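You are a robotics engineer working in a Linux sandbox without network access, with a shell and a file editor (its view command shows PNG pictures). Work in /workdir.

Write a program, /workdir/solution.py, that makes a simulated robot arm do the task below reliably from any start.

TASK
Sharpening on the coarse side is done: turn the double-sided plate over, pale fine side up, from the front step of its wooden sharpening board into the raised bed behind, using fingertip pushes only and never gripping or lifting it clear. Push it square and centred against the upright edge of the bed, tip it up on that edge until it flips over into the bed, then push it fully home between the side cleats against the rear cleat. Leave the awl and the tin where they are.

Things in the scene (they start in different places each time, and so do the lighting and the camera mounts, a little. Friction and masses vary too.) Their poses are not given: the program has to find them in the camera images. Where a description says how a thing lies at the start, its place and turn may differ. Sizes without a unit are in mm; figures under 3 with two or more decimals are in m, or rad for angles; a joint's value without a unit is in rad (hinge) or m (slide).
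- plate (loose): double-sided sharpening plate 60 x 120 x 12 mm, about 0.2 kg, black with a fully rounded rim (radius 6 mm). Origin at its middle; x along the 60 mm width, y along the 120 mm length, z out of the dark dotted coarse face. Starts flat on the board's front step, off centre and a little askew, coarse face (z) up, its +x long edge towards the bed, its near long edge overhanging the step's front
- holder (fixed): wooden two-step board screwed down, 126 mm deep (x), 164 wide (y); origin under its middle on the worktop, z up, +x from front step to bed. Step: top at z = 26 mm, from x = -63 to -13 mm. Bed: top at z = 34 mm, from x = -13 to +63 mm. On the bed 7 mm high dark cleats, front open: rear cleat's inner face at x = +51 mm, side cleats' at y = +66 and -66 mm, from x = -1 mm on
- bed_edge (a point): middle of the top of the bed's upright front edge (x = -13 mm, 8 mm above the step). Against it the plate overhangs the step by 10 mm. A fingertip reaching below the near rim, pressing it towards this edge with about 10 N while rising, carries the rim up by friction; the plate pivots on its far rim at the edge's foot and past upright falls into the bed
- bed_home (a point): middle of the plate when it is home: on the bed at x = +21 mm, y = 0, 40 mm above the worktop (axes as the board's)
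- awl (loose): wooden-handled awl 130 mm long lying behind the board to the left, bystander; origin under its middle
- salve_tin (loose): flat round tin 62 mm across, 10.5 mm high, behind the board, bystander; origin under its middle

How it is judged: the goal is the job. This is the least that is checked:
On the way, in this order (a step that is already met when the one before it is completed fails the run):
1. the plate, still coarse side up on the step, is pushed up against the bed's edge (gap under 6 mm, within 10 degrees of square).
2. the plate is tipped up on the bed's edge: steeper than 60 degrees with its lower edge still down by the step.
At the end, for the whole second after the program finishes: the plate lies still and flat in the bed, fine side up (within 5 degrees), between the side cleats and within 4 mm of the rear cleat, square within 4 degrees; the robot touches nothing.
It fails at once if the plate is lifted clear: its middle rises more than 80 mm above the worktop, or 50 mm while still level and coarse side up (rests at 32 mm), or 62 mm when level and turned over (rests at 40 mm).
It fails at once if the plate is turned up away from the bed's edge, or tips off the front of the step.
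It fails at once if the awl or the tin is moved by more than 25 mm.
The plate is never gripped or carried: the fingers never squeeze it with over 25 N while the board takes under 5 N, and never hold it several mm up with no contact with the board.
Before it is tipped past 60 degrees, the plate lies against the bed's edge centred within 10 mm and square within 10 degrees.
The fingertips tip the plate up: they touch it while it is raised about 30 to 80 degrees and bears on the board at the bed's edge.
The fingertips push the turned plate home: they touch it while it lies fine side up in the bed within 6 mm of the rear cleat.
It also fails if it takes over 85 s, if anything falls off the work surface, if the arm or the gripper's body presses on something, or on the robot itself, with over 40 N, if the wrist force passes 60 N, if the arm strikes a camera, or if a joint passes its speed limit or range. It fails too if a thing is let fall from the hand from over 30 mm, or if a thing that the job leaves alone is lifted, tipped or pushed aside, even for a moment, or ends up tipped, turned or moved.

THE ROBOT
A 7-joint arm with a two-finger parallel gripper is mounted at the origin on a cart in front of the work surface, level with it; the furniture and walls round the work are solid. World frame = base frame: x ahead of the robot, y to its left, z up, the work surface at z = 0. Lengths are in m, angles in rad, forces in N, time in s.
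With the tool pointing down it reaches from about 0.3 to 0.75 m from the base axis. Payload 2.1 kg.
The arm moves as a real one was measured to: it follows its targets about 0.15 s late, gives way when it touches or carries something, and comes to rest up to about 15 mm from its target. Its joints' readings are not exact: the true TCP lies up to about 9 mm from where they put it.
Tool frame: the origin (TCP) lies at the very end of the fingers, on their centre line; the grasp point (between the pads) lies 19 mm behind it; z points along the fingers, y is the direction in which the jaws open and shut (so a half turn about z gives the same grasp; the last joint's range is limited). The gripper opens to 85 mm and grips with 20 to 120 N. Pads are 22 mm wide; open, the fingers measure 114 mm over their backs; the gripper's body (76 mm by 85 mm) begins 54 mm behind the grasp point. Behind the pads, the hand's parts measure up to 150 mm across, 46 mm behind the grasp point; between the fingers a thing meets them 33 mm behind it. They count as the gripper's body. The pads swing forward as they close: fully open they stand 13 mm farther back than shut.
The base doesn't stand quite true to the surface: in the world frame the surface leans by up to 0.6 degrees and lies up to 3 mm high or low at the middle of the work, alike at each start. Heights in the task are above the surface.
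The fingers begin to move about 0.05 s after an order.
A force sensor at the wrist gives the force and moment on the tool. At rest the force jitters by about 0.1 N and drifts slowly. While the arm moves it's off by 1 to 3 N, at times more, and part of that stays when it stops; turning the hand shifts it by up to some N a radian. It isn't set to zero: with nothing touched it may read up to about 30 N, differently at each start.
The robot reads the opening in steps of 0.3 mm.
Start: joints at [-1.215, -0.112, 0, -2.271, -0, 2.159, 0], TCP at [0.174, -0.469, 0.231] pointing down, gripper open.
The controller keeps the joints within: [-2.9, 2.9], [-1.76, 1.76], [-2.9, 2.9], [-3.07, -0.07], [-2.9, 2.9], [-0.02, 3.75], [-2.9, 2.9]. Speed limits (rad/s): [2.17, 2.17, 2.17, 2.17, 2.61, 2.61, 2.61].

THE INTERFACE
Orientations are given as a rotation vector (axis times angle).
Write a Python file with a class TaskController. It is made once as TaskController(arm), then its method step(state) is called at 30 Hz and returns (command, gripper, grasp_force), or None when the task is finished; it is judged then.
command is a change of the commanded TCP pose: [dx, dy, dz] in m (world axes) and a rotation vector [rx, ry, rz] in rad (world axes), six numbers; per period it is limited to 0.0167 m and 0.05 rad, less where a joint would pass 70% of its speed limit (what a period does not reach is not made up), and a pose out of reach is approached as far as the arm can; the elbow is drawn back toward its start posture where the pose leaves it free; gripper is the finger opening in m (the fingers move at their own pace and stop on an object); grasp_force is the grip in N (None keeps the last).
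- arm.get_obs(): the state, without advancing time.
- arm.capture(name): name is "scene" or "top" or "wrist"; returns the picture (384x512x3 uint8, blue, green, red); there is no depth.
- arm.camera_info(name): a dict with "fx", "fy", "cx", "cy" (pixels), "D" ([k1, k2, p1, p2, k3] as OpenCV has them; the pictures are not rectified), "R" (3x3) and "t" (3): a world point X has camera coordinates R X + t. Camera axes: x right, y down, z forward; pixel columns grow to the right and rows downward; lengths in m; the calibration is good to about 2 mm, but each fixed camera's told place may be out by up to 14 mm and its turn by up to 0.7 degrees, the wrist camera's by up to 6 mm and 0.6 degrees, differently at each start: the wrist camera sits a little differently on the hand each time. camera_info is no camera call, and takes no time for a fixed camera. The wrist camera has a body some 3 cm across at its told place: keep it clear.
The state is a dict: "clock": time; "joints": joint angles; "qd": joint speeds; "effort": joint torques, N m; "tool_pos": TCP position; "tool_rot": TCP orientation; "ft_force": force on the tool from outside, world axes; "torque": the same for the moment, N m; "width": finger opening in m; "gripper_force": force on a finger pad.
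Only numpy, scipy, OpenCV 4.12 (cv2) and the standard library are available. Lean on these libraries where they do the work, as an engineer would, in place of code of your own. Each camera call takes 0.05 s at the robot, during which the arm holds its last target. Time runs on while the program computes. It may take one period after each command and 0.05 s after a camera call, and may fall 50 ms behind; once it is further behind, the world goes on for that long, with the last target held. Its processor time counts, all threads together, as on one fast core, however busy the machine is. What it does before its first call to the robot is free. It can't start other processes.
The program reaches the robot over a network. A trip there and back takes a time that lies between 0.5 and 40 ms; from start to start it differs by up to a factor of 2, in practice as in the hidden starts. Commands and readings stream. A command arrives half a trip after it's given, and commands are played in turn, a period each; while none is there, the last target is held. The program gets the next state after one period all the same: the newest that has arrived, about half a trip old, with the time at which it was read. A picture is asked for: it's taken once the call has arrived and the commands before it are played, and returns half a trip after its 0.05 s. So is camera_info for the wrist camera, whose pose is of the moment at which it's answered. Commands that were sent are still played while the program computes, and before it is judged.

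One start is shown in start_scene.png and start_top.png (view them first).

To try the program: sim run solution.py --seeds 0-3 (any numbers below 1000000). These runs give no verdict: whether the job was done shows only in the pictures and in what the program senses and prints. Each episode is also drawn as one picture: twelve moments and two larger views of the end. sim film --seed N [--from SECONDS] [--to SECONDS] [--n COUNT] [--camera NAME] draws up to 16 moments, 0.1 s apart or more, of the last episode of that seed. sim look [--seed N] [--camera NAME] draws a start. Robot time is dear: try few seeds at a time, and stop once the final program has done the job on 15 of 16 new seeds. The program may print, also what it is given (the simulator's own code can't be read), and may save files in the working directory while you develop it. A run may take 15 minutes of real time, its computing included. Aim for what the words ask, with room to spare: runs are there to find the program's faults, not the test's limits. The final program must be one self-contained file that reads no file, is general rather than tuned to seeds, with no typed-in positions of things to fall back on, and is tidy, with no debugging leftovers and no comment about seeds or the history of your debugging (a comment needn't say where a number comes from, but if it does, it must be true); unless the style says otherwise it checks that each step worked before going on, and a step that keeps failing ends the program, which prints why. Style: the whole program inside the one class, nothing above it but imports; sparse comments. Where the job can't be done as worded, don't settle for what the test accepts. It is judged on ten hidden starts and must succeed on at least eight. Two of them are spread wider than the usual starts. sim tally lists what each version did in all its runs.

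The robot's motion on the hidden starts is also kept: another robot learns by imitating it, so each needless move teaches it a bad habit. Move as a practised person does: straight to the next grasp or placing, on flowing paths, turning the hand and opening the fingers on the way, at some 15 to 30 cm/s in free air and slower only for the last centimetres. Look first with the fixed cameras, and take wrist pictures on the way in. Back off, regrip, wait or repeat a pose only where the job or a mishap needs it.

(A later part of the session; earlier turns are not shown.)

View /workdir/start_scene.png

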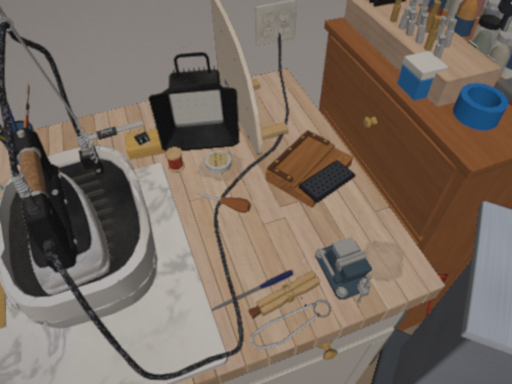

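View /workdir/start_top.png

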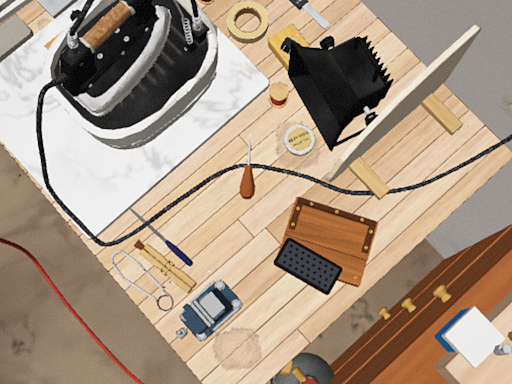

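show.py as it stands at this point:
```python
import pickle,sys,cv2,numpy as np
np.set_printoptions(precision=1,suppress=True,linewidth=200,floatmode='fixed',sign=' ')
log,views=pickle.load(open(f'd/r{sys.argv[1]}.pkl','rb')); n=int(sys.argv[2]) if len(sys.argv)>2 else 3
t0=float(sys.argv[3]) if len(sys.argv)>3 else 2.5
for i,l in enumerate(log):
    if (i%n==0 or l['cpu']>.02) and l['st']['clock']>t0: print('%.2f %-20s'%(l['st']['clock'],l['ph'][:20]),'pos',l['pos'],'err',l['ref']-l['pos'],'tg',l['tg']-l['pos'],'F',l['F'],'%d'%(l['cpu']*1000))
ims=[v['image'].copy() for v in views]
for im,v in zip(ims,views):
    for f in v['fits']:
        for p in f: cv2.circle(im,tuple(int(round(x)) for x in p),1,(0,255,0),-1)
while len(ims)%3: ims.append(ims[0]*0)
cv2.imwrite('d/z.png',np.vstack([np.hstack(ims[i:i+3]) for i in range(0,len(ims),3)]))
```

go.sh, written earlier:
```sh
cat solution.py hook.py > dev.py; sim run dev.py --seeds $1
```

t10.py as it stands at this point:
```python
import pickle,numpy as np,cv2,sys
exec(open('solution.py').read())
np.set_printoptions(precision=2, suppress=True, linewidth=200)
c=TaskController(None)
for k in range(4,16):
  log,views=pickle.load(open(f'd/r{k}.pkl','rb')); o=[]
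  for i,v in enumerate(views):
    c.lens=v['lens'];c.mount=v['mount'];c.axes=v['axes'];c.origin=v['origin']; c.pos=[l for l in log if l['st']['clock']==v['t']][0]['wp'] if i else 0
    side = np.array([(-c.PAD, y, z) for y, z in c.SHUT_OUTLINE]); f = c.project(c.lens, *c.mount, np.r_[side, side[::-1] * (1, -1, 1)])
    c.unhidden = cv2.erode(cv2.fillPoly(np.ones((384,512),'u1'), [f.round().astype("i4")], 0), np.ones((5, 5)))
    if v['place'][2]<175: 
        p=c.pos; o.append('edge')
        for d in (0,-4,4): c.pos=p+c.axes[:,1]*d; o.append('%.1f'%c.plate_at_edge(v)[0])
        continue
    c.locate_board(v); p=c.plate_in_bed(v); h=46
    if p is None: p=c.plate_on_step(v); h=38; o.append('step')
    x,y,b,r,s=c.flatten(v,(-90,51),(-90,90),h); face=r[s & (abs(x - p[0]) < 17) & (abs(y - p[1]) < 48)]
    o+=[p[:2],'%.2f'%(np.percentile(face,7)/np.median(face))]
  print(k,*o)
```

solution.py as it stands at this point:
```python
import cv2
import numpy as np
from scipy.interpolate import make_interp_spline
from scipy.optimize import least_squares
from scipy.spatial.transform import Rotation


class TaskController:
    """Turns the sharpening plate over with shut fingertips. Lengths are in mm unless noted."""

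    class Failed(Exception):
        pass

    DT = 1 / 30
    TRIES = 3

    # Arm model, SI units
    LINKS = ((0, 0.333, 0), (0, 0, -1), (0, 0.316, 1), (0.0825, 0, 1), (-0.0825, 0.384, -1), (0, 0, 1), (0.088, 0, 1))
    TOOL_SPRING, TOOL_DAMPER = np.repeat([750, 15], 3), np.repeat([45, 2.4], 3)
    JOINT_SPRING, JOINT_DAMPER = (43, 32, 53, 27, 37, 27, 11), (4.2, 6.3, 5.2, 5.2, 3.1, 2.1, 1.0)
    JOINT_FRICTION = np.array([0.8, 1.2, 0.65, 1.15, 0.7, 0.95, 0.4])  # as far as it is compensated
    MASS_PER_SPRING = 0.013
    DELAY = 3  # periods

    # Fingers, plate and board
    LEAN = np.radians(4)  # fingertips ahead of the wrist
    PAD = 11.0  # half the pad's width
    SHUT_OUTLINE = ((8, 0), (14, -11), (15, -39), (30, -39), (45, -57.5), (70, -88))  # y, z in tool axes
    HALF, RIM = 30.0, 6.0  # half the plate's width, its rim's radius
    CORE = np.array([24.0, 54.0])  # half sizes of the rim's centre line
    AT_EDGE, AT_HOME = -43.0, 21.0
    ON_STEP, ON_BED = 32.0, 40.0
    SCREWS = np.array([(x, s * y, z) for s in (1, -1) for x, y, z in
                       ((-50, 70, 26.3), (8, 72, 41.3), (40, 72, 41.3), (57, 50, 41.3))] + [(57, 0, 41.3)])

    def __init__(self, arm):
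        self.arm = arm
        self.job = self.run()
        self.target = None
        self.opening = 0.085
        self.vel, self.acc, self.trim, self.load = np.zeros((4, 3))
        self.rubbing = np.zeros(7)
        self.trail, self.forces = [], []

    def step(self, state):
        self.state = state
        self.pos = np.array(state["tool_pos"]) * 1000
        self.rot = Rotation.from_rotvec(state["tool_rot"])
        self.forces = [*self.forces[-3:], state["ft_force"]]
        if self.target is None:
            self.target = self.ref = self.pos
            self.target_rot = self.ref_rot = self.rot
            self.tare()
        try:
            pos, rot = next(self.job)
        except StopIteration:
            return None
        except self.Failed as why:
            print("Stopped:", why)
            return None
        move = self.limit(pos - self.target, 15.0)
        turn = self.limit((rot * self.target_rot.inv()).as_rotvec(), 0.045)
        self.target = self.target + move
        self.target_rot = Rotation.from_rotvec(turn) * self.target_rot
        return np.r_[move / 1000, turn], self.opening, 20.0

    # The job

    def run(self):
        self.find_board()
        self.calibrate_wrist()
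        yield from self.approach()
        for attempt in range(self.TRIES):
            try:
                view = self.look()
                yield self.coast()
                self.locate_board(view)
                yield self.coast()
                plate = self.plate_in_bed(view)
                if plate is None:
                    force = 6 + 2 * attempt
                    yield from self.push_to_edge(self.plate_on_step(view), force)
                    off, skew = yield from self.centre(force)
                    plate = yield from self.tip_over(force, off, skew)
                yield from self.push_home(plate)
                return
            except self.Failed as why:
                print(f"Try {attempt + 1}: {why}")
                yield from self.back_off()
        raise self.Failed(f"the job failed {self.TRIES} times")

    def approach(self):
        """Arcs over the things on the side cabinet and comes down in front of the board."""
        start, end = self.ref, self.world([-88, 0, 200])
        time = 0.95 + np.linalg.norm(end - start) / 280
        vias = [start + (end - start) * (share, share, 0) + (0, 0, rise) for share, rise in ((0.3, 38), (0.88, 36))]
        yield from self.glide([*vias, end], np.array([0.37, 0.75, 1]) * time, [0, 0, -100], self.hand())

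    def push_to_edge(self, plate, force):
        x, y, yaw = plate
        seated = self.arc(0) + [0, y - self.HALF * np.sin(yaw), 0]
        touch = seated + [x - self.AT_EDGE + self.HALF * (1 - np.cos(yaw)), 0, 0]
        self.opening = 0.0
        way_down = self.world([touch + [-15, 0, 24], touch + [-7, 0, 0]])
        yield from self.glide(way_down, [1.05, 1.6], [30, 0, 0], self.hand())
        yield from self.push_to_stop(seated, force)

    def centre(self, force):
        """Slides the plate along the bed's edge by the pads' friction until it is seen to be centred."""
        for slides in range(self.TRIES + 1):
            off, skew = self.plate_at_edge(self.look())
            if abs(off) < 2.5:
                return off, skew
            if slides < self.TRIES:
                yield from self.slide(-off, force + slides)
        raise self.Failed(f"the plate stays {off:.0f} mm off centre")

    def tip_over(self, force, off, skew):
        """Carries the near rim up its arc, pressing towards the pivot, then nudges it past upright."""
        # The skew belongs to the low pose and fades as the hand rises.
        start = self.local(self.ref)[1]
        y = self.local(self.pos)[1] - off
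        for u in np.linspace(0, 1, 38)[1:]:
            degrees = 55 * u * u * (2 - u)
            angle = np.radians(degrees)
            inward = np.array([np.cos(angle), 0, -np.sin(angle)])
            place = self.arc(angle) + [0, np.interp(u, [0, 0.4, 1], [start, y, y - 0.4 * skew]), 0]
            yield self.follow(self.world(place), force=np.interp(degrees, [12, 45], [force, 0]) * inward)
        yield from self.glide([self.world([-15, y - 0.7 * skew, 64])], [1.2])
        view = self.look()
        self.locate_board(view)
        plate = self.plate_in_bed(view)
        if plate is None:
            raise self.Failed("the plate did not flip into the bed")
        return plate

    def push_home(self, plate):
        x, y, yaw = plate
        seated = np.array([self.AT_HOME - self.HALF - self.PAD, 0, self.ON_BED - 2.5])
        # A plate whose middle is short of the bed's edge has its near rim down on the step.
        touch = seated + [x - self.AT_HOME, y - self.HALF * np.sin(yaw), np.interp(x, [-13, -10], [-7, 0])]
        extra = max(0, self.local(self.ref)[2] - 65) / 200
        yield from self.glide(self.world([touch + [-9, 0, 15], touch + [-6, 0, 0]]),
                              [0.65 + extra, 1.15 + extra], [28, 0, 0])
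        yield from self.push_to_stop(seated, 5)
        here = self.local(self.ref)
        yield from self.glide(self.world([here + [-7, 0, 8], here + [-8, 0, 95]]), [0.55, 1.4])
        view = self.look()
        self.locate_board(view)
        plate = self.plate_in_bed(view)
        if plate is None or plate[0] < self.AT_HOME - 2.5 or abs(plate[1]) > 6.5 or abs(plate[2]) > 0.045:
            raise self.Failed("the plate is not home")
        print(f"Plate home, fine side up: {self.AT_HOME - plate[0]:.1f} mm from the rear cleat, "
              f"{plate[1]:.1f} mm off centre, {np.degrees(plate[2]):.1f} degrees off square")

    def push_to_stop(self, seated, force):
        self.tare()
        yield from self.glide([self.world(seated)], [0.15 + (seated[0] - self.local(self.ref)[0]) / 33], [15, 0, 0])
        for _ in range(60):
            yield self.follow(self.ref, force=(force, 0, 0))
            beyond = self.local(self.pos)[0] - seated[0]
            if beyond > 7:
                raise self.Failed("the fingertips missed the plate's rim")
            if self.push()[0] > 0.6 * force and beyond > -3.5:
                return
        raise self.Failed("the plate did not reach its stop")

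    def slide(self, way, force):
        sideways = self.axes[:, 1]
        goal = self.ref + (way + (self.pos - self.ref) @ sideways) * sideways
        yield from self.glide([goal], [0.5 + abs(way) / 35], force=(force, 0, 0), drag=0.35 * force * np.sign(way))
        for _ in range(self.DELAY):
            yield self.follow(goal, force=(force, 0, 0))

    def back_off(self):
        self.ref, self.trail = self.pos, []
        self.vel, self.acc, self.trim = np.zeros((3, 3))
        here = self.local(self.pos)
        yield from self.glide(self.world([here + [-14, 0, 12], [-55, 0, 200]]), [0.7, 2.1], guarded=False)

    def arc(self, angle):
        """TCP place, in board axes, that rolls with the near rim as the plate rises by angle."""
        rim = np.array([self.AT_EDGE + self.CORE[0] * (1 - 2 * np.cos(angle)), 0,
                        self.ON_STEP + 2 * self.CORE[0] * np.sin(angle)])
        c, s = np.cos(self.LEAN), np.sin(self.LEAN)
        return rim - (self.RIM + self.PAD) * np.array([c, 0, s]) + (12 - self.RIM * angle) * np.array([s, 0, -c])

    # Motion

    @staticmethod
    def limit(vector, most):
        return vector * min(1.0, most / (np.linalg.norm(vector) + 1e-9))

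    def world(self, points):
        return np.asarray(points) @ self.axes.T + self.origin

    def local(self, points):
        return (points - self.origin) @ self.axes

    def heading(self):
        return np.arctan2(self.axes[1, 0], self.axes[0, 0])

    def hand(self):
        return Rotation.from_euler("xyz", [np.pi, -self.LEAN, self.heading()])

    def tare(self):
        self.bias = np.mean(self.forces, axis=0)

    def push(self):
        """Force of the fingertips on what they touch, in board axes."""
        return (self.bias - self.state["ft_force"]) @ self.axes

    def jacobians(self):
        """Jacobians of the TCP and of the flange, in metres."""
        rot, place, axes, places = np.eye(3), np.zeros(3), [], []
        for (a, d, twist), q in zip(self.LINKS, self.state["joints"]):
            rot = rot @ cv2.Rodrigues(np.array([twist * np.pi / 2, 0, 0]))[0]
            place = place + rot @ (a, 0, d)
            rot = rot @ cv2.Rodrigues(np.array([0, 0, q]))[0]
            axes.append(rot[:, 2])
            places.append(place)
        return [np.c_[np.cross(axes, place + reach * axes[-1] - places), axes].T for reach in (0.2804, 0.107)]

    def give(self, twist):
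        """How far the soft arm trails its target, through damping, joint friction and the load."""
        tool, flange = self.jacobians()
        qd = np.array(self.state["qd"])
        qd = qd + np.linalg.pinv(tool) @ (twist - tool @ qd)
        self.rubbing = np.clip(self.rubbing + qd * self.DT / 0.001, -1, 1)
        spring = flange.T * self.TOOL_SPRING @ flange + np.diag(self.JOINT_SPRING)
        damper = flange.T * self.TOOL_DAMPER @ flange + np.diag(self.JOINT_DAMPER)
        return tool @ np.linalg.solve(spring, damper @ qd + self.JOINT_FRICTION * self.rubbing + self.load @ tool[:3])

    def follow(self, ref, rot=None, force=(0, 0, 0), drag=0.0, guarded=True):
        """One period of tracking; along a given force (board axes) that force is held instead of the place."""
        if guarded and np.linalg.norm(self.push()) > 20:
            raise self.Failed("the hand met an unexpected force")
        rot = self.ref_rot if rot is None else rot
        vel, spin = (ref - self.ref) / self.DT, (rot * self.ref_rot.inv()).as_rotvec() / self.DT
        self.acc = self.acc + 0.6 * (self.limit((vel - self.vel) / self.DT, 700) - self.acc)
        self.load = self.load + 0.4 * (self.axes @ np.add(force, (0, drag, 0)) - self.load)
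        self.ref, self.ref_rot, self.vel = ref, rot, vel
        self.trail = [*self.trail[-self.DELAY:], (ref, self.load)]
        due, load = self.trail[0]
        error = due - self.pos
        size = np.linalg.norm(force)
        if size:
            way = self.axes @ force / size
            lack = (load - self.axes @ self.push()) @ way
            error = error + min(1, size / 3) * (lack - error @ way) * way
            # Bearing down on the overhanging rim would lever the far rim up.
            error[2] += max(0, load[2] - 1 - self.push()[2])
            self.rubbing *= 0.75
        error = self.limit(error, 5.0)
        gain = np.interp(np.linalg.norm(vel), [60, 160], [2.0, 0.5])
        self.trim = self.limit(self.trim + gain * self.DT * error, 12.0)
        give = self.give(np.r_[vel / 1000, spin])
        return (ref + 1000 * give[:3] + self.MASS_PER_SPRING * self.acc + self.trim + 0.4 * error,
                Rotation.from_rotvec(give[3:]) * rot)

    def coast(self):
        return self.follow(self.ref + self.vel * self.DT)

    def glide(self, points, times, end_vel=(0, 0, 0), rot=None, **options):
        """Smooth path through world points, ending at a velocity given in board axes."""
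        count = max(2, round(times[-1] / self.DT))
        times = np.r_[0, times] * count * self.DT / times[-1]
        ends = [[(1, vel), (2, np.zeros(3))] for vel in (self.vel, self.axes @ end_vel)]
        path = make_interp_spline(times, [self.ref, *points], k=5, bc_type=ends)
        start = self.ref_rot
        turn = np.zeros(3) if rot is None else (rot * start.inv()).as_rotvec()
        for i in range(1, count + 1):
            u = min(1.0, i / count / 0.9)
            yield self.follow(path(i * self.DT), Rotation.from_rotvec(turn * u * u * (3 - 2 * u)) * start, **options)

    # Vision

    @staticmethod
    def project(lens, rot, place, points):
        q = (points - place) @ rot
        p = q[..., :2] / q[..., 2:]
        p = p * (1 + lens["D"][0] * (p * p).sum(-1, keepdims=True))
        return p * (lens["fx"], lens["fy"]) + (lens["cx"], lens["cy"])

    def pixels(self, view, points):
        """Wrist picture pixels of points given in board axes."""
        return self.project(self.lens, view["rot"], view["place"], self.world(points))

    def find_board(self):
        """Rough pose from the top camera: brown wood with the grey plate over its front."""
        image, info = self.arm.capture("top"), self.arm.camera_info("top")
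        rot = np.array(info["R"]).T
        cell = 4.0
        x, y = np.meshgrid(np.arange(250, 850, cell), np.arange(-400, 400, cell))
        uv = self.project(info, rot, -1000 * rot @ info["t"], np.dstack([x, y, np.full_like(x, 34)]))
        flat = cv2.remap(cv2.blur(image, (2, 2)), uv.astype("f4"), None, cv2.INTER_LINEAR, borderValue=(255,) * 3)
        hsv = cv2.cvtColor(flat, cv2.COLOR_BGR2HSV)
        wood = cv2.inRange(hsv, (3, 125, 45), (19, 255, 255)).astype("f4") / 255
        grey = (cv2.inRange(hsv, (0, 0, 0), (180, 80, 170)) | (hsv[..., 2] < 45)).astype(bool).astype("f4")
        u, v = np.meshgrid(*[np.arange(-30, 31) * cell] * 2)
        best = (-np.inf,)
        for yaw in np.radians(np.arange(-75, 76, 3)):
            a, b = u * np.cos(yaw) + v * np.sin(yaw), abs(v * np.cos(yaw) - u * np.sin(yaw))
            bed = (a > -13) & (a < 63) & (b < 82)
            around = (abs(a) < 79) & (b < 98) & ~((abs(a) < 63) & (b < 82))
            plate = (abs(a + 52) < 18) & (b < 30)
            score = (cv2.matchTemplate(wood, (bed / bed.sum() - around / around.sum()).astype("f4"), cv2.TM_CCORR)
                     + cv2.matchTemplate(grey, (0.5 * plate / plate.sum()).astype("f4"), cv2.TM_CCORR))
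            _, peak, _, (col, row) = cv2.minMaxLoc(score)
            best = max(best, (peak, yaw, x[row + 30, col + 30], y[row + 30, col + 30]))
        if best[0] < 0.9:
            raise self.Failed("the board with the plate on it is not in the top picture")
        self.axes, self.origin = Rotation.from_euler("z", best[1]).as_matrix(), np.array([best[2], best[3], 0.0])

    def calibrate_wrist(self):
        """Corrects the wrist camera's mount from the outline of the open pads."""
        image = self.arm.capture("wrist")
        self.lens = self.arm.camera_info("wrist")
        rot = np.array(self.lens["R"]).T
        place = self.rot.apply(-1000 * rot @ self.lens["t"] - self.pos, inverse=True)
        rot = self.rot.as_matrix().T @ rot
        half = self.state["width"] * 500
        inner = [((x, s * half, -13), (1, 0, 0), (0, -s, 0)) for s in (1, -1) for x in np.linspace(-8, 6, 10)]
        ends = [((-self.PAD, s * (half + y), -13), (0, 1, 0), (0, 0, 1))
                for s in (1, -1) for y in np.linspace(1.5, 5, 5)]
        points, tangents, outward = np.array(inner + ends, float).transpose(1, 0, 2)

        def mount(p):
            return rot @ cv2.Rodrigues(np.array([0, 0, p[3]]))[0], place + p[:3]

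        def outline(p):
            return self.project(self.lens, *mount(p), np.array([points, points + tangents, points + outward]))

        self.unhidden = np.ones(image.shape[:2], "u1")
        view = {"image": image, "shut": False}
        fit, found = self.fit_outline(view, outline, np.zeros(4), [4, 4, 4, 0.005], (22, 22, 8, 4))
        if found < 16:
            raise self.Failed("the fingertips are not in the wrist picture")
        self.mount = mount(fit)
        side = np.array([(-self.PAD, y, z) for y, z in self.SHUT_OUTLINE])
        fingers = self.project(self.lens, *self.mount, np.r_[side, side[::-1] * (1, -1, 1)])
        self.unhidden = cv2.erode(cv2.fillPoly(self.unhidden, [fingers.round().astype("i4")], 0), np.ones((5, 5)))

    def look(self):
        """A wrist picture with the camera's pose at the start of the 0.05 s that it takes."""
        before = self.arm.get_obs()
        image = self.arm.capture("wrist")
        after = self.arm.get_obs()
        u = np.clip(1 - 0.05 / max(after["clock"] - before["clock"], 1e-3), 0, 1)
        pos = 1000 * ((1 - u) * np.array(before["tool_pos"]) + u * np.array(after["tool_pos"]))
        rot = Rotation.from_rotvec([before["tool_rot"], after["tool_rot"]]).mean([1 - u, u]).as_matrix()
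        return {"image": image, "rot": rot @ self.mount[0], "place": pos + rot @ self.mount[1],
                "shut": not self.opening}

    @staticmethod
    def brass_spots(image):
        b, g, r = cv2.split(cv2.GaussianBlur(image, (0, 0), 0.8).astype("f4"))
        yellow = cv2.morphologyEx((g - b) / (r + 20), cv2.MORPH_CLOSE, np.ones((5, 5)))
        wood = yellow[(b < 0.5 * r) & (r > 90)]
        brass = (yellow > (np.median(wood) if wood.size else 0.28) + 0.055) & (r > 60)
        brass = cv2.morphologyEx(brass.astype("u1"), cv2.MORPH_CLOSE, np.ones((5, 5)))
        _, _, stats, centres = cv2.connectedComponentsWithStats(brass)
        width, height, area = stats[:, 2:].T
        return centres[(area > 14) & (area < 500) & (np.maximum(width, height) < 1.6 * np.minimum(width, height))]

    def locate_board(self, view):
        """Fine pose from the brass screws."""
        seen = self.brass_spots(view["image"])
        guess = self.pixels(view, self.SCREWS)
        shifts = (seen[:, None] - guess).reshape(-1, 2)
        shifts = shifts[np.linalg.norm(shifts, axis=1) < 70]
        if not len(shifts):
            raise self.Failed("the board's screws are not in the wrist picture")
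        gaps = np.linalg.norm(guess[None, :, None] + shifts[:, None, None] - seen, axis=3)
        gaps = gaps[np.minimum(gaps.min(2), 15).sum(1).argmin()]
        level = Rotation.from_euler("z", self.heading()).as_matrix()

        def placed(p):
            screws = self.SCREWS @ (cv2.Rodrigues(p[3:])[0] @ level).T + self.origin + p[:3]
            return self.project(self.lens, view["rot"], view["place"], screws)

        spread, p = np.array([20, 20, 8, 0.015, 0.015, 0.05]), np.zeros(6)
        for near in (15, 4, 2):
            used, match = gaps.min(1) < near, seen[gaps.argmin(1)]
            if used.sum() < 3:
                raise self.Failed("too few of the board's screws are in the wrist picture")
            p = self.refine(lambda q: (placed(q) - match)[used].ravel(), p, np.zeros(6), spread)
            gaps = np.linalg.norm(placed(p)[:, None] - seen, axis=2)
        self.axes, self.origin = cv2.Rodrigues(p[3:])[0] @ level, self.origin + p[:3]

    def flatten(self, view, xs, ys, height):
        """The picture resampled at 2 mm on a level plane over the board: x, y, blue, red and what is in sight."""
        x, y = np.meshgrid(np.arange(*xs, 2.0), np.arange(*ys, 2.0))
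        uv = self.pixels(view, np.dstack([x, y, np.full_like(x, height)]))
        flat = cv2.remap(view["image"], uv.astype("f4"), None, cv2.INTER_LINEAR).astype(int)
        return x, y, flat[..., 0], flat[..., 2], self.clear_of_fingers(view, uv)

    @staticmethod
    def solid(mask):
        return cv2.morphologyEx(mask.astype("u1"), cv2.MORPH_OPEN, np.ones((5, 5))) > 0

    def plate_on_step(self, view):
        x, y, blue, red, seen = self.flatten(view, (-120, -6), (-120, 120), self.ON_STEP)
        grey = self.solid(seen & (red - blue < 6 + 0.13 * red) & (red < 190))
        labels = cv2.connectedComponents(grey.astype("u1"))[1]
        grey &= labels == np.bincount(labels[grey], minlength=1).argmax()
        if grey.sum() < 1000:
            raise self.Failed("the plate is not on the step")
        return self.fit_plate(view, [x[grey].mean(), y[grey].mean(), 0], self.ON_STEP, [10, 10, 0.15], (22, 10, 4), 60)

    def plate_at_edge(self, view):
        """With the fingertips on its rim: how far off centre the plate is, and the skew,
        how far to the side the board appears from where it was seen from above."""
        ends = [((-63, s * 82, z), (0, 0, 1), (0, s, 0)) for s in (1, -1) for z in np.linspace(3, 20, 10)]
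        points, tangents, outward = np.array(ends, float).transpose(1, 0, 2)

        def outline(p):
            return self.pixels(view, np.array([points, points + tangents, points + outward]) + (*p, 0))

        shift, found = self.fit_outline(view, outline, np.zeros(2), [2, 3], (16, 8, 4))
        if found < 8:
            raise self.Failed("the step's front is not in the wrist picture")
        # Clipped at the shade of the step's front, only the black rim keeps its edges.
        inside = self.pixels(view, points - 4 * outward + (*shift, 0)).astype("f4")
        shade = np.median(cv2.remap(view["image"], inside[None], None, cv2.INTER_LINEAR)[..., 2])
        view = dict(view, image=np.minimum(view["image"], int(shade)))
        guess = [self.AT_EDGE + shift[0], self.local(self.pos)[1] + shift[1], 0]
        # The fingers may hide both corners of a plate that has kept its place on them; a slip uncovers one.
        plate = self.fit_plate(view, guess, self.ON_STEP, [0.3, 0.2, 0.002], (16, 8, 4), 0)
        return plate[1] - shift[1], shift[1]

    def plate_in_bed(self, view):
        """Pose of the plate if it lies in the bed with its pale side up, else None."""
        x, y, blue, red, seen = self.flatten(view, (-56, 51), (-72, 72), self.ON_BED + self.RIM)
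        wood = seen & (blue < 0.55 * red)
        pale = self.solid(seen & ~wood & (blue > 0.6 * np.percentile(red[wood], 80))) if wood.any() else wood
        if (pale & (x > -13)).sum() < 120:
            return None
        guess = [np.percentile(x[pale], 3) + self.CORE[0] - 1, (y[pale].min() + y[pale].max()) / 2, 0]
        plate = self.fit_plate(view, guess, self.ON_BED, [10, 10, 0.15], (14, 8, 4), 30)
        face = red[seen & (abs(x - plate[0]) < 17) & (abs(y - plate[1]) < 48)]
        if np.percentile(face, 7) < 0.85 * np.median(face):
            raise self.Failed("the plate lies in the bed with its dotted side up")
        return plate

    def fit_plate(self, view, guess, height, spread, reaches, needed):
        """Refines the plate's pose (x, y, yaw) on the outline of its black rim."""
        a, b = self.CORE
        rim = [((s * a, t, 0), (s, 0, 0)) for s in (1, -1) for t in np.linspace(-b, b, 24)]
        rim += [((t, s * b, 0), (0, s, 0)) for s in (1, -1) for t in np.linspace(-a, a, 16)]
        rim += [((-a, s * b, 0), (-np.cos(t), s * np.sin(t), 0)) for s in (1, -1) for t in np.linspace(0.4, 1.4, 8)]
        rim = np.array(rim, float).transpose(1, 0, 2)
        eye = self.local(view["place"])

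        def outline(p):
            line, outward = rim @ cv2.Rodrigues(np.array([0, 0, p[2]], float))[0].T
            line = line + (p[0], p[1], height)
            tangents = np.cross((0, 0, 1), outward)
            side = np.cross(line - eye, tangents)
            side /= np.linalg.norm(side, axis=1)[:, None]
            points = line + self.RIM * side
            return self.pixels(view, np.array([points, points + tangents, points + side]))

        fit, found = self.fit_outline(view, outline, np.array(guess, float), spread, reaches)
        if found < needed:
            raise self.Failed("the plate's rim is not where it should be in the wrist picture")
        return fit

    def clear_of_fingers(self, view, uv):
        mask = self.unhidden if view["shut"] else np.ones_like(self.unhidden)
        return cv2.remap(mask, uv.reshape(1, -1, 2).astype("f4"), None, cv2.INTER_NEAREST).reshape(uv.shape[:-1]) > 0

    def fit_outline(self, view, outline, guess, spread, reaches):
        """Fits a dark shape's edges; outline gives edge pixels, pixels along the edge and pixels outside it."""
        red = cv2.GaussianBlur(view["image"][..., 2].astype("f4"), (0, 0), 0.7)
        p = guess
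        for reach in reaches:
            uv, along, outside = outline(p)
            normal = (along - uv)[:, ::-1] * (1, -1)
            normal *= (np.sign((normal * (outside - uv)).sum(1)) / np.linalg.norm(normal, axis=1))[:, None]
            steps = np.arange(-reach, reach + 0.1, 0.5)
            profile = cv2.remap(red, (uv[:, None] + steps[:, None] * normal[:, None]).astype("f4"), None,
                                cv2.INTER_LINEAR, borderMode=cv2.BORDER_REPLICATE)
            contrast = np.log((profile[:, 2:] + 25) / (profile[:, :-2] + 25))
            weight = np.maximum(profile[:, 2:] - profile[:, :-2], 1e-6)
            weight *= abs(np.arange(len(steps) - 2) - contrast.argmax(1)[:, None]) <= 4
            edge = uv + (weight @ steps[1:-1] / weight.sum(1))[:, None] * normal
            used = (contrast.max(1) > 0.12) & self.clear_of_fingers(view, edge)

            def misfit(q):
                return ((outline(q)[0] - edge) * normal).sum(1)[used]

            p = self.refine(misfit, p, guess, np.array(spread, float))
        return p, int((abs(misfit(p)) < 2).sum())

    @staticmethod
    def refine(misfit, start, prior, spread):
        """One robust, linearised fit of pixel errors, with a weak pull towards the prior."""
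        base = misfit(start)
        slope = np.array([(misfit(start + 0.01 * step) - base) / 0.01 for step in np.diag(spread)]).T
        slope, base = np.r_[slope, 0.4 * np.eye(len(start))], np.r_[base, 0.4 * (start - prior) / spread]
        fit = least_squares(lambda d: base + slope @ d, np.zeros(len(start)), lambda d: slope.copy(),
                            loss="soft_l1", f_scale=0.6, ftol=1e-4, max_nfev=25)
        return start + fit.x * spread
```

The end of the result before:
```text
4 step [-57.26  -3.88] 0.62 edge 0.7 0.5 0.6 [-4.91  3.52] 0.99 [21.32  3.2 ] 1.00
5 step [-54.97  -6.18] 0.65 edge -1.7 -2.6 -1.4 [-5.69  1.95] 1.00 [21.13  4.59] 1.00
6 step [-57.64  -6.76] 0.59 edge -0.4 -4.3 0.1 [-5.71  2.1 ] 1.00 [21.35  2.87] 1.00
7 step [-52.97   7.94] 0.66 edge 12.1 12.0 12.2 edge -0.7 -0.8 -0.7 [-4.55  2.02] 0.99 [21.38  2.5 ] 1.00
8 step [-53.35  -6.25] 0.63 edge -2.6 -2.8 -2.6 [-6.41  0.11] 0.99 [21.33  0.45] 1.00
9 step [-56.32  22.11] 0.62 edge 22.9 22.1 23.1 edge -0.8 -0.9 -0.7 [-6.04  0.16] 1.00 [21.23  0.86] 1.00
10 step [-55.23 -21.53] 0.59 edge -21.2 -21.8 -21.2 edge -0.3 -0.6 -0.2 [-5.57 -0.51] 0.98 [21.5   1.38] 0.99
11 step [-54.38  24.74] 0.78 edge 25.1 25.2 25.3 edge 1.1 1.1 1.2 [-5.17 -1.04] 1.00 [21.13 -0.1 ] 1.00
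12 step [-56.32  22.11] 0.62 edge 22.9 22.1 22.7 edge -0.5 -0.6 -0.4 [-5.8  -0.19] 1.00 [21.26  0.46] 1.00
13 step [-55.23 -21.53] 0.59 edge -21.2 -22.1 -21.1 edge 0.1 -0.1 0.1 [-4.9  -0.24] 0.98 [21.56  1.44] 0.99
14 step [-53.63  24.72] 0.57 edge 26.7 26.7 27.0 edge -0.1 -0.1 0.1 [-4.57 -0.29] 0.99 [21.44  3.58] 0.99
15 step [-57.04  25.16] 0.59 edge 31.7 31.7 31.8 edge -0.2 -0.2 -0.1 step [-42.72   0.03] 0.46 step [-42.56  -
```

```bash
cd /workdir; sim run solution.py --seeds 100-107
```

```text
seed 100: ran (14.44 s)
  peaks (forces smoothed over 0.04 s; joint_speed as a share of its limit): {'wrist_N': 7.18, 'joint_speed': 0.25}
  printed:
    Plate home, fine side up: -0.1 mm from the rear cleat, 1.8 mm off centre, 0.1 degrees off square
seed 101: ran (15.01 s)
  peaks (forces smoothed over 0.04 s; joint_speed as a share of its limit): {'wrist_N': 6.66, 'joint_speed': 0.23}
  printed:
    Plate home, fine side up: -0.4 mm from the rear cleat, 0.7 mm off centre, 0.0 degrees off square
seed 102: ran (13.68 s)
  peaks (forces smoothed over 0.04 s; joint_speed as a share of its limit): {'wrist_N': 6.68, 'joint_speed': 0.24}
  printed:
    Plate home, fine side up: -0.5 mm from the rear cleat, 1.8 mm off centre, 0.1 degrees off square
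seed 103: ran (18.23 s)
  peaks (forces smoothed over 0.04 s; joint_speed as a share of its limit): {'wrist_N': 8.99, 'joint_speed': 0.27}
  printed:
    Try 1: the step's front is not in the wrist picture
    Try 2: the step's front is not in the wrist picture
    Try 3: the step's front is not in the wrist picture
    Stopped: the job failed 3 times
seed 104: ran (14.84 s)
  peaks (forces smoothed over 0.04 s; joint_speed as a share of its limit): {'wrist_N': 7.17, 'joint_speed': 0.24}
  printed:
    Plate home, fine side up: -0.1 mm from the rear cleat, 1.4 mm off centre, 0.0 degrees off square
seed 105: ran (14.69 s)
  peaks (forces smoothed over 0.04 s; joint_speed as a share of its limit): {'wrist_N': 6.53, 'joint_speed': 0.24}
  printed:
    Plate home, fine side up: -0.4 mm from the rear cleat, 0.4 mm off centre, 0.0 degrees off square
seed 106: ran (14.64 s)
  peaks (forces smoothed over 0.04 s; joint_speed as a share of its limit): {'wrist_N': 6.68, 'joint_speed': 0.24}
  printed:
    Plate home, fine side up: -0.2 mm from the rear cleat, 0.7 mm off centre, -0.0 degrees off square
seed 107: ran (14.86 s)
  peaks (forces smoothed over 0.04 s; joint_speed as a share of its limit): {'wrist_N': 7.26, 'joint_speed': 0.24}
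  printed:
    Plate home, fine side up: -0.4 mm from the rear cleat, 0.6 mm off centre, -0.1 degrees off square
seed 100 drawn, picture: /workdir/pics/film_37_100.png
seed 101 drawn, picture: /workdir/pics/film_37_101.png
seed 102 drawn, picture: /workdir/pics/film_37_102.png
seed 103 drawn, picture: /workdir/pics/film_37_103.png
seed 104 drawn, picture: /workdir/pics/film_37_104.png
seed 105 drawn, picture: /workdir/pics/film_37_105.png
seed 106 drawn, picture: /workdir/pics/film_37_106.png
seed 107 drawn, picture: /workdir/pics/film_37_107.png
8 run
```

```bash
cd /workdir; bash go.sh 103; python3 show.py 16 1000 >/dev/null
```

View /workdir/d/z.png

```text
seed 103: ran (18.23 s)
  peaks (forces smoothed over 0.04 s; joint_speed as a share of its limit): {'wrist_N': 8.99, 'joint_speed': 0.27}
  printed:
     0.0 fit [-4.36  4.05  1.88 -0.3 ] 28 
     board moved [  5.83 -26.93   0.66] [533.59 -22.49   0.66] [ 0.01 -0.04  3.77]
     3.2 fit [-53.82 -23.19  -3.59] 94 [-92.87  29.58 192.77]
     stop [-0.22 -0.47 -0.75] [ 4.32  0.33 -1.  ]
     5.7 fit [0.09 3.47] 7 [-83.34 -21.78  18.09]
    Try 1: the step's front is not in the wrist picture
     board moved [ 0.12 -1.37 -0.19] [533.8  -23.85   0.47] [-0.15 -0.53  3.67]
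     8.0 fit [-42.95 -22.18  -0.13] 94 [-53.46   0.75 201.18]
     stop [ 0.08 -0.05 -0.66] [ 5.52 -1.1   0.51]
     10.2 fit [0.61 4.67] 6 [-83.04 -22.16  18.18]
    Try 2: the step's front is not in the wrist picture
     board moved [ 0.08  0.13 -0.03] [533.87 -23.71   0.44] [-0.09 -0.67  3.66]
     12.6 fit [-42.9  -22.23  -0.06] 94 [-54.65   0.06 200.64]
     stop [ 0.1  -0.09 -0.66] [ 6.16 -0.63  0.53]
     14.7 fit [0.6  4.52] 6 [-83.02 -22.29  18.18]
    Try 3: the step's front is not in the wrist picture
    Stopped: the job failed 3 times
    LOG 16
seed 103 drawn, picture: /workdir/pics/film_38_103.png
1 run
```

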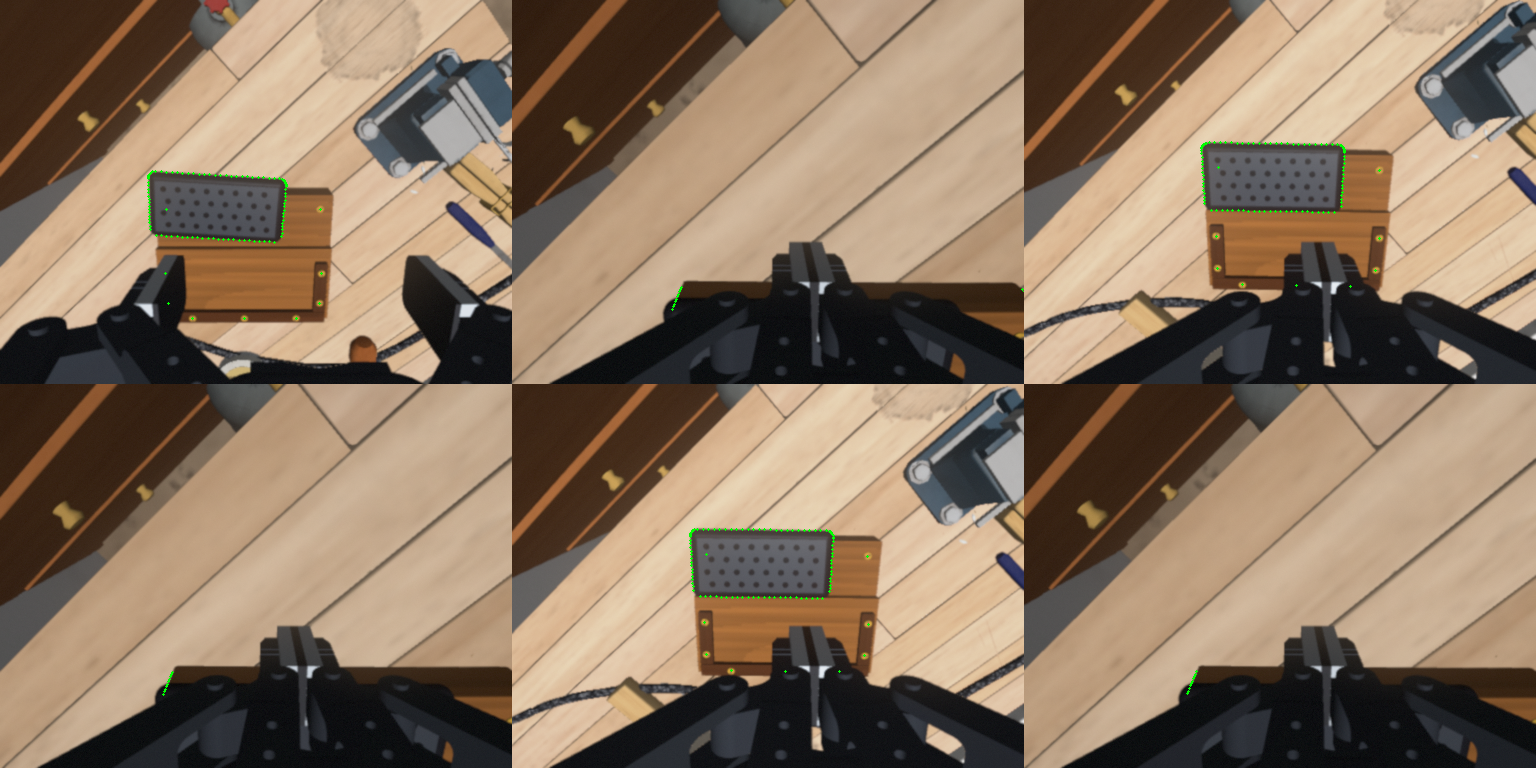

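```bash
cd /workdir; python3 - <<'E'
s=open('solution.py').read()
def rep(a,b):
    global s
    assert s.count(a)==1,a
    s=s.replace(a,b)
rep('''                    yield from self.push_to_edge(self.plate_on_step(view), force)
                    off, skew = yield from self.centre(force)
''','''                    off = yield from self.push_to_edge(self.plate_on_step(view), force)
                    off, skew = yield from self.centre(force, off)
''')
rep('''    def push_to_edge(self, plate, force):
''','''    def push_to_edge(self, plate, force):
        """Squares the plate on the bed's edge; returns how far off centre that leaves it."""
''')
rep('''        yield from self.push_to_stop(seated, force)

    def centre(self, force):''','''        yield from self.push_to_stop(seated, force)
        return seated[1]

    def centre(self, force, off):''')
rep('''        for slides in range(self.TRIES + 1):
            off, skew = self.plate_at_edge(self.look())
            if abs(off) < 2.5:
                return off, skew
            if slides < self.TRIES:
                yield from self.slide(-off, force + slides)
''','''        for attempt in range(self.TRIES):
            if abs(off) > 2:
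                yield from self.slide(-off, force + attempt)
            off, skew = self.plate_at_edge(self.look())
            if abs(off) < 3:
                return off, skew
''')
open('solution.py','w').write(s)
E
sim run solution.py --seeds 103; sim run solution.py --seeds 200-207
```

```text
seed 103: ran (14.82 s)
  peaks (forces smoothed over 0.04 s; joint_speed as a share of its limit): {'wrist_N': 8.44, 'joint_speed': 0.26}
  printed:
    Plate home, fine side up: -0.1 mm from the rear cleat, 0.7 mm off centre, 0.1 degrees off square
seed 103 drawn, picture: /workdir/pics/film_39_103.png
1 run
seed 200: ran (14.32 s)
  peaks (forces smoothed over 0.04 s; joint_speed as a share of its limit): {'wrist_N': 6.74, 'joint_speed': 0.26}
  printed:
    Plate home, fine side up: -0.4 mm from the rear cleat, 1.1 mm off centre, -0.0 degrees off square
seed 201: ran (14.32 s)
  peaks (forces smoothed over 0.04 s; joint_speed as a share of its limit): {'wrist_N': 8.1, 'joint_speed': 0.25}
  printed:
    Plate home, fine side up: -0.4 mm from the rear cleat, 0.4 mm off centre, 0.0 degrees off square
seed 202: ran (14.28 s)
  peaks (forces smoothed over 0.04 s; joint_speed as a share of its limit): {'wrist_N': 7.38, 'joint_speed': 0.22}
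  printed:
    Plate home, fine side up: -0.4 mm from the rear cleat, 0.7 mm off centre, -0.0 degrees off square
seed 203: ran (15.04 s)
  peaks (forces smoothed over 0.04 s; joint_speed as a share of its limit): {'wrist_N': 7.1, 'joint_speed': 0.24}
  printed:
    Plate home, fine side up: -0.3 mm from the rear cleat, 1.2 mm off centre, -0.1 degrees off square
seed 204: ran (14.61 s)
  peaks (forces smoothed over 0.04 s; joint_speed as a share of its limit): {'wrist_N': 7.11, 'joint_speed': 0.25}
  printed:
    Plate home, fine side up: -0.4 mm from the rear cleat, 0.3 mm off centre, 0.0 degrees off square
seed 205: ran (19.17 s)
  peaks (forces smoothed over 0.04 s; joint_speed as a share of its limit): {'wrist_N': 8.48, 'joint_speed': 0.26}
  printed:
    Try 1: the step's front is not in the wrist picture
    Try 2: the step's front is not in the wrist picture
    Try 3: the step's front is not in the wrist picture
    Stopped: the job failed 3 times
seed 206: ran (14.65 s)
  peaks (forces smoothed over 0.04 s; joint_speed as a share of its limit): {'wrist_N': 6.73, 'joint_speed': 0.24}
  printed:
    Plate home, fine side up: -0.2 mm from the rear cleat, 0.0 mm off centre, -0.2 degrees off square
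seed 207: ran (13.99 s)
  peaks (forces smoothed over 0.04 s; joint_speed as a share of its limit): {'wrist_N': 6.42, 'joint_speed': 0.23}
  printed:
    Plate home, fine side up: -0.4 mm from the rear cleat, 0.3 mm off centre, 0.1 degrees off square
seed 200 drawn, picture: /workdir/pics/film_47_200.png
seed 201 drawn, picture: /workdir/pics/film_47_201.png
seed 202 drawn, picture: /workdir/pics/film_47_202.png
seed 203 drawn, picture: /workdir/pics/film_47_203.png
seed 204 drawn, picture: /workdir/pics/film_47_204.png
seed 205 drawn, picture: /workdir/pics/film_47_205.png
seed 206 drawn, picture: /workdir/pics/film_47_206.png
seed 207 drawn, picture: /workdir/pics/film_47_207.png
8 run
```

```bash
cd /workdir; bash go.sh 205; python3 show.py 17 1000 >/dev/null
```

View /workdir/d/z.png

```text
seed 205: ran (19.17 s)
  peaks (forces smoothed over 0.04 s; joint_speed as a share of its limit): {'wrist_N': 8.48, 'joint_speed': 0.26}
  printed:
     0.0 fit [ 2.16 -1.73  4.01 -0.07] 26 
     board moved [ 4.55 -3.72 -0.39] [ 549.53 -104.7    -0.38] [  0.1   -0.22 -13.93]
     3.0 fit [-55.8  -21.73 -11.44] 96 [-90.84   6.88 192.79]
     stop [ 0.91 -0.31 -0.72] [4.18 0.52 0.77]
     6.7 fit [0.94 3.24] 3 [-81.79  -0.4   18.35]
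    Try 1: the step's front is not in the wrist picture
     board moved [ 0.5  -0.34  0.41] [ 549.93 -105.16    0.03] [  0.17  -0.32 -13.91]
     9.0 fit [-42.77  -1.3   -0.06] 96 [-55.12   0.36 200.17]
     stop [ 0.75  0.16 -0.24] [ 5.32 -0.01  1.09]
     11.2 fit [0.94 3.31] 2 [-82.37  -1.11  18.6 ]
    Try 2: the step's front is not in the wrist picture
     board moved [-0.12 -0.06 -0.07] [ 549.79 -105.18   -0.04] [  0.21  -0.14 -13.93]
     13.5 fit [-42.82  -1.33  -0.1 ] 96 [-55.48   0.05 200.33]
     stop [ 0.88  0.4  -0.18] [ 6.26 -0.51  1.07]
     15.7 fit [0.98 3.51] 2 [-82.24  -0.88  18.66]
    Try 3: the step's front is not in the wrist picture
    Stopped: the job failed 3 times
    LOG 17
seed 205 drawn, picture: /workdir/pics/film_48_205.png
1 run
```

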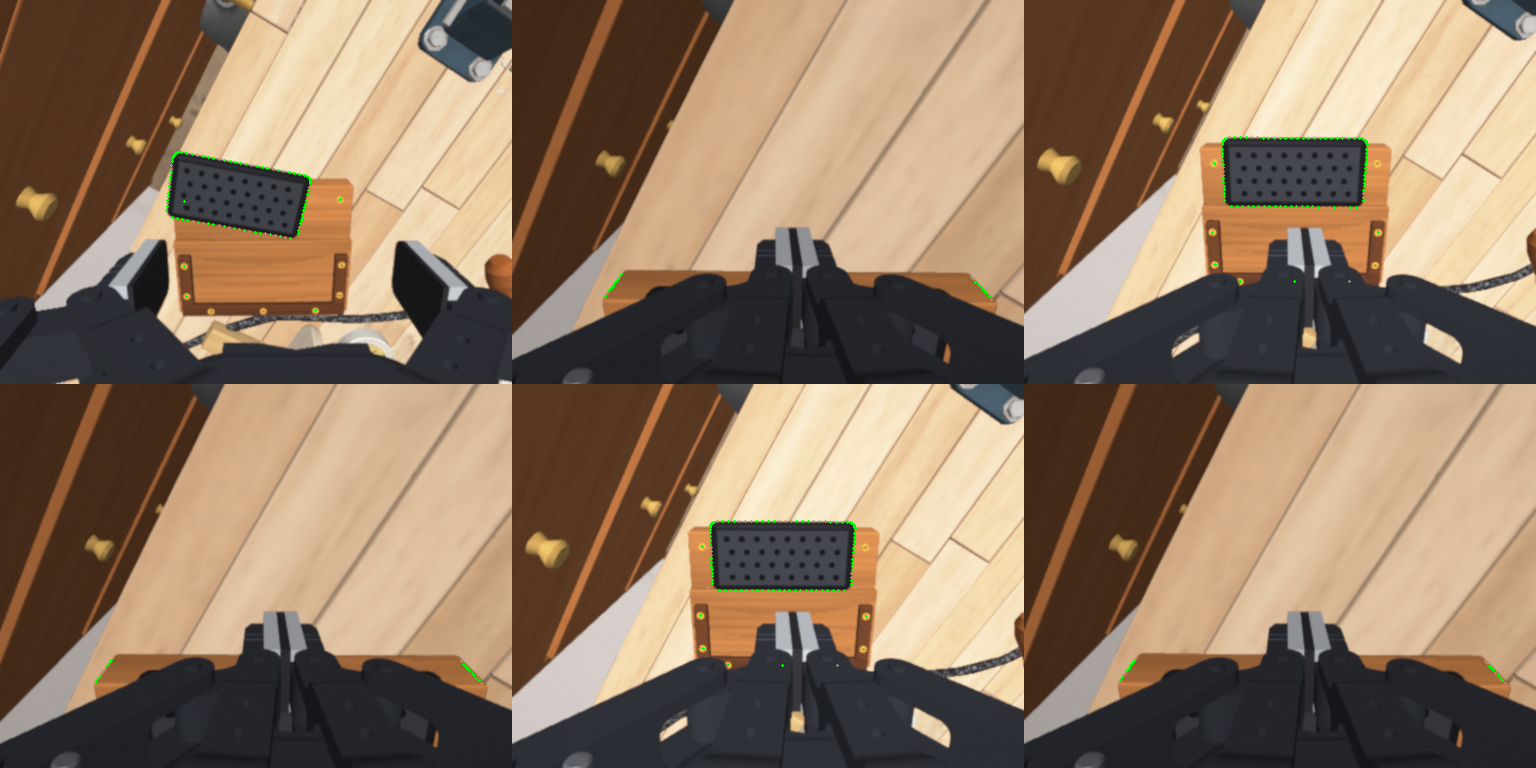

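```bash
cd /workdir; python3 - <<'E'
s=open('solution.py').read()
def rep(a,b):
    global s
    assert s.count(a)==1,a
    s=s.replace(a,b)
rep('''            if abs(off) > 2:
                yield from self.slide(-off, force + attempt)
            off, skew = self.plate_at_edge(self.look())
''','''            sliding = abs(off) > 2
            if sliding:
                yield from self.slide(-off, force + attempt)
            seen = self.plate_at_edge(self.look())
            if seen is None and sliding:
                raise self.Failed("the centring has to be checked from above")
            off, skew = seen or (off, 0.0)
''')
rep('''[2, 3], (16, 8, 4))
        if found < 8:
            raise self.Failed("the step's front is not in the wrist picture")''','''[2, 3], (16, 8, 4), channel=0)
        if found < 8:
            return None''')
rep('''from where it was seen from above."""''','''from where it was seen from above. None if the step's ends don't show."""''')
rep('''        """With the fingertips on its rim: how far off centre the plate is, and the skew,
        how far to the side the board appears from where it was seen from above. None if the step's ends don't show."""''','''        """With the fingertips on its rim: how far off centre the plate is, and the skew, how far to the side
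        the board appears from where it was seen from above. None if the step's ends don't show."""''')
rep('spread, reaches):\n        """Fits','spread, reaches, channel=2):\n        """Fits')
rep('red = cv2.GaussianBlur(view["image"][..., 2]','level = cv2.GaussianBlur(view["image"][..., channel]')
rep('cv2.remap(red, (uv','cv2.remap(level, (uv')
open('solution.py','w').write(s)
t=open('t10.py').read().replace('range(4,16)','range(4,18)').replace("for d in (0,-4,4): c.pos=p+c.axes[:,1]*d; o.append('%.1f'%c.plate_at_edge(v)[0])","o.append(np.array(c.plate_at_edge(v)))")
t=t.replace("c=TaskController(None)","""class T(TaskController):
    def fit_outline(s,*a,**k):
        r=super().fit_outline(*a,**k)
        if k: o.append('n%d'%r[1])
        return r
c=T(None)""")
open('t10.py','w').write(t)
E
python3 t10.py | cut -c1-170; sim run solution.py --seeds 205
```

```text
4 step [-57.26  -3.88] 0.62 edge n20 [0.66 3.8 ] [-4.91  3.52] 0.99 [21.32  3.2 ] 1.00
5 step [-54.97  -6.18] 0.65 edge n20 [-1.66  2.04] [-5.69  1.95] 1.00 [21.13  4.59] 1.00
6 step [-57.64  -6.76] 0.59 edge n20 [-0.39  2.75] [-5.71  2.1 ] 1.00 [21.35  2.87] 1.00
7 step [-52.97   7.94] 0.66 edge n20 [12.15  3.17] edge n20 [-0.68  3.09] [-4.55  2.02] 0.99 [21.38  2.5 ] 1.00
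8 step [-53.35  -6.25] 0.63 edge n20 [-2.64  3.61] [-6.41  0.11] 0.99 [21.33  0.45] 1.00
9 step [-56.32  22.11] 0.62 edge n16 [22.89  3.86] edge n20 [-0.77  3.72] [-6.04  0.16] 1.00 [21.23  0.86] 1.00
10 step [-55.23 -21.53] 0.59 edge n14 [-21.15   4.22] edge n20 [-0.26  4.64] [-5.57 -0.51] 0.98 [21.5   1.38] 0.99
11 step [-54.38  24.74] 0.78 edge n16 [24.62  4.37] edge n20 [1.05 4.09] [-5.17 -1.04] 1.00 [21.13 -0.1 ] 1.00
12 step [-56.32  22.11] 0.62 edge n16 [22.93  3.81] edge n20 [-0.46  3.79] [-5.8  -0.19] 1.00 [21.26  0.46] 1.00
13 step [-55.23 -21.53] 0.59 edge n14 [-21.14   4.23] edge n20 [0.08 4.78] [-4.9  -0.24] 0.98 [21.56  1.44] 0.99
14 step [-53.63  24.72] 0.57 edge n16 [26.72  5.19] edge n20 [-0.1   5.14] [-4.57 -0.29] 0.99 [21.44  3.58] 0.99
15 step [-57.04  25.16] 0.59 edge n11 [31.63  1.8 ] edge n20 [-0.22  1.8 ] step [-42.72   0.03] 0.46 step [-42.56  -0.06] 0.53 edge n20 [-0.32  3.54] [-6.08  0.15] 0.99 [
16 step [-53.82 -23.19] 0.73 edge n7 None step [-42.95 -22.18] 0.73 edge n6 None step [-42.9  -22.23] 0.74 edge n6 None
17 step [-55.8  -21.73] 0.56 edge n19 [-0.99  3.5 ] step [-42.77  -1.3 ] 0.54 edge n19 [-1.32  3.94] step [-42.82  -1.33] 0.54 edge n19 [-1.08  4.03]
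seed 205: ran (14.57 s)
  peaks (forces smoothed over 0.04 s; joint_speed as a share of its limit): {'wrist_N': 6.71, 'joint_speed': 0.21}
  printed:
    Plate home, fine side up: -0.4 mm from the rear cleat, -0.2 mm off centre, 0.2 degrees off square
seed 205 drawn, picture: /workdir/pics/film_49_205.png
1 run
```

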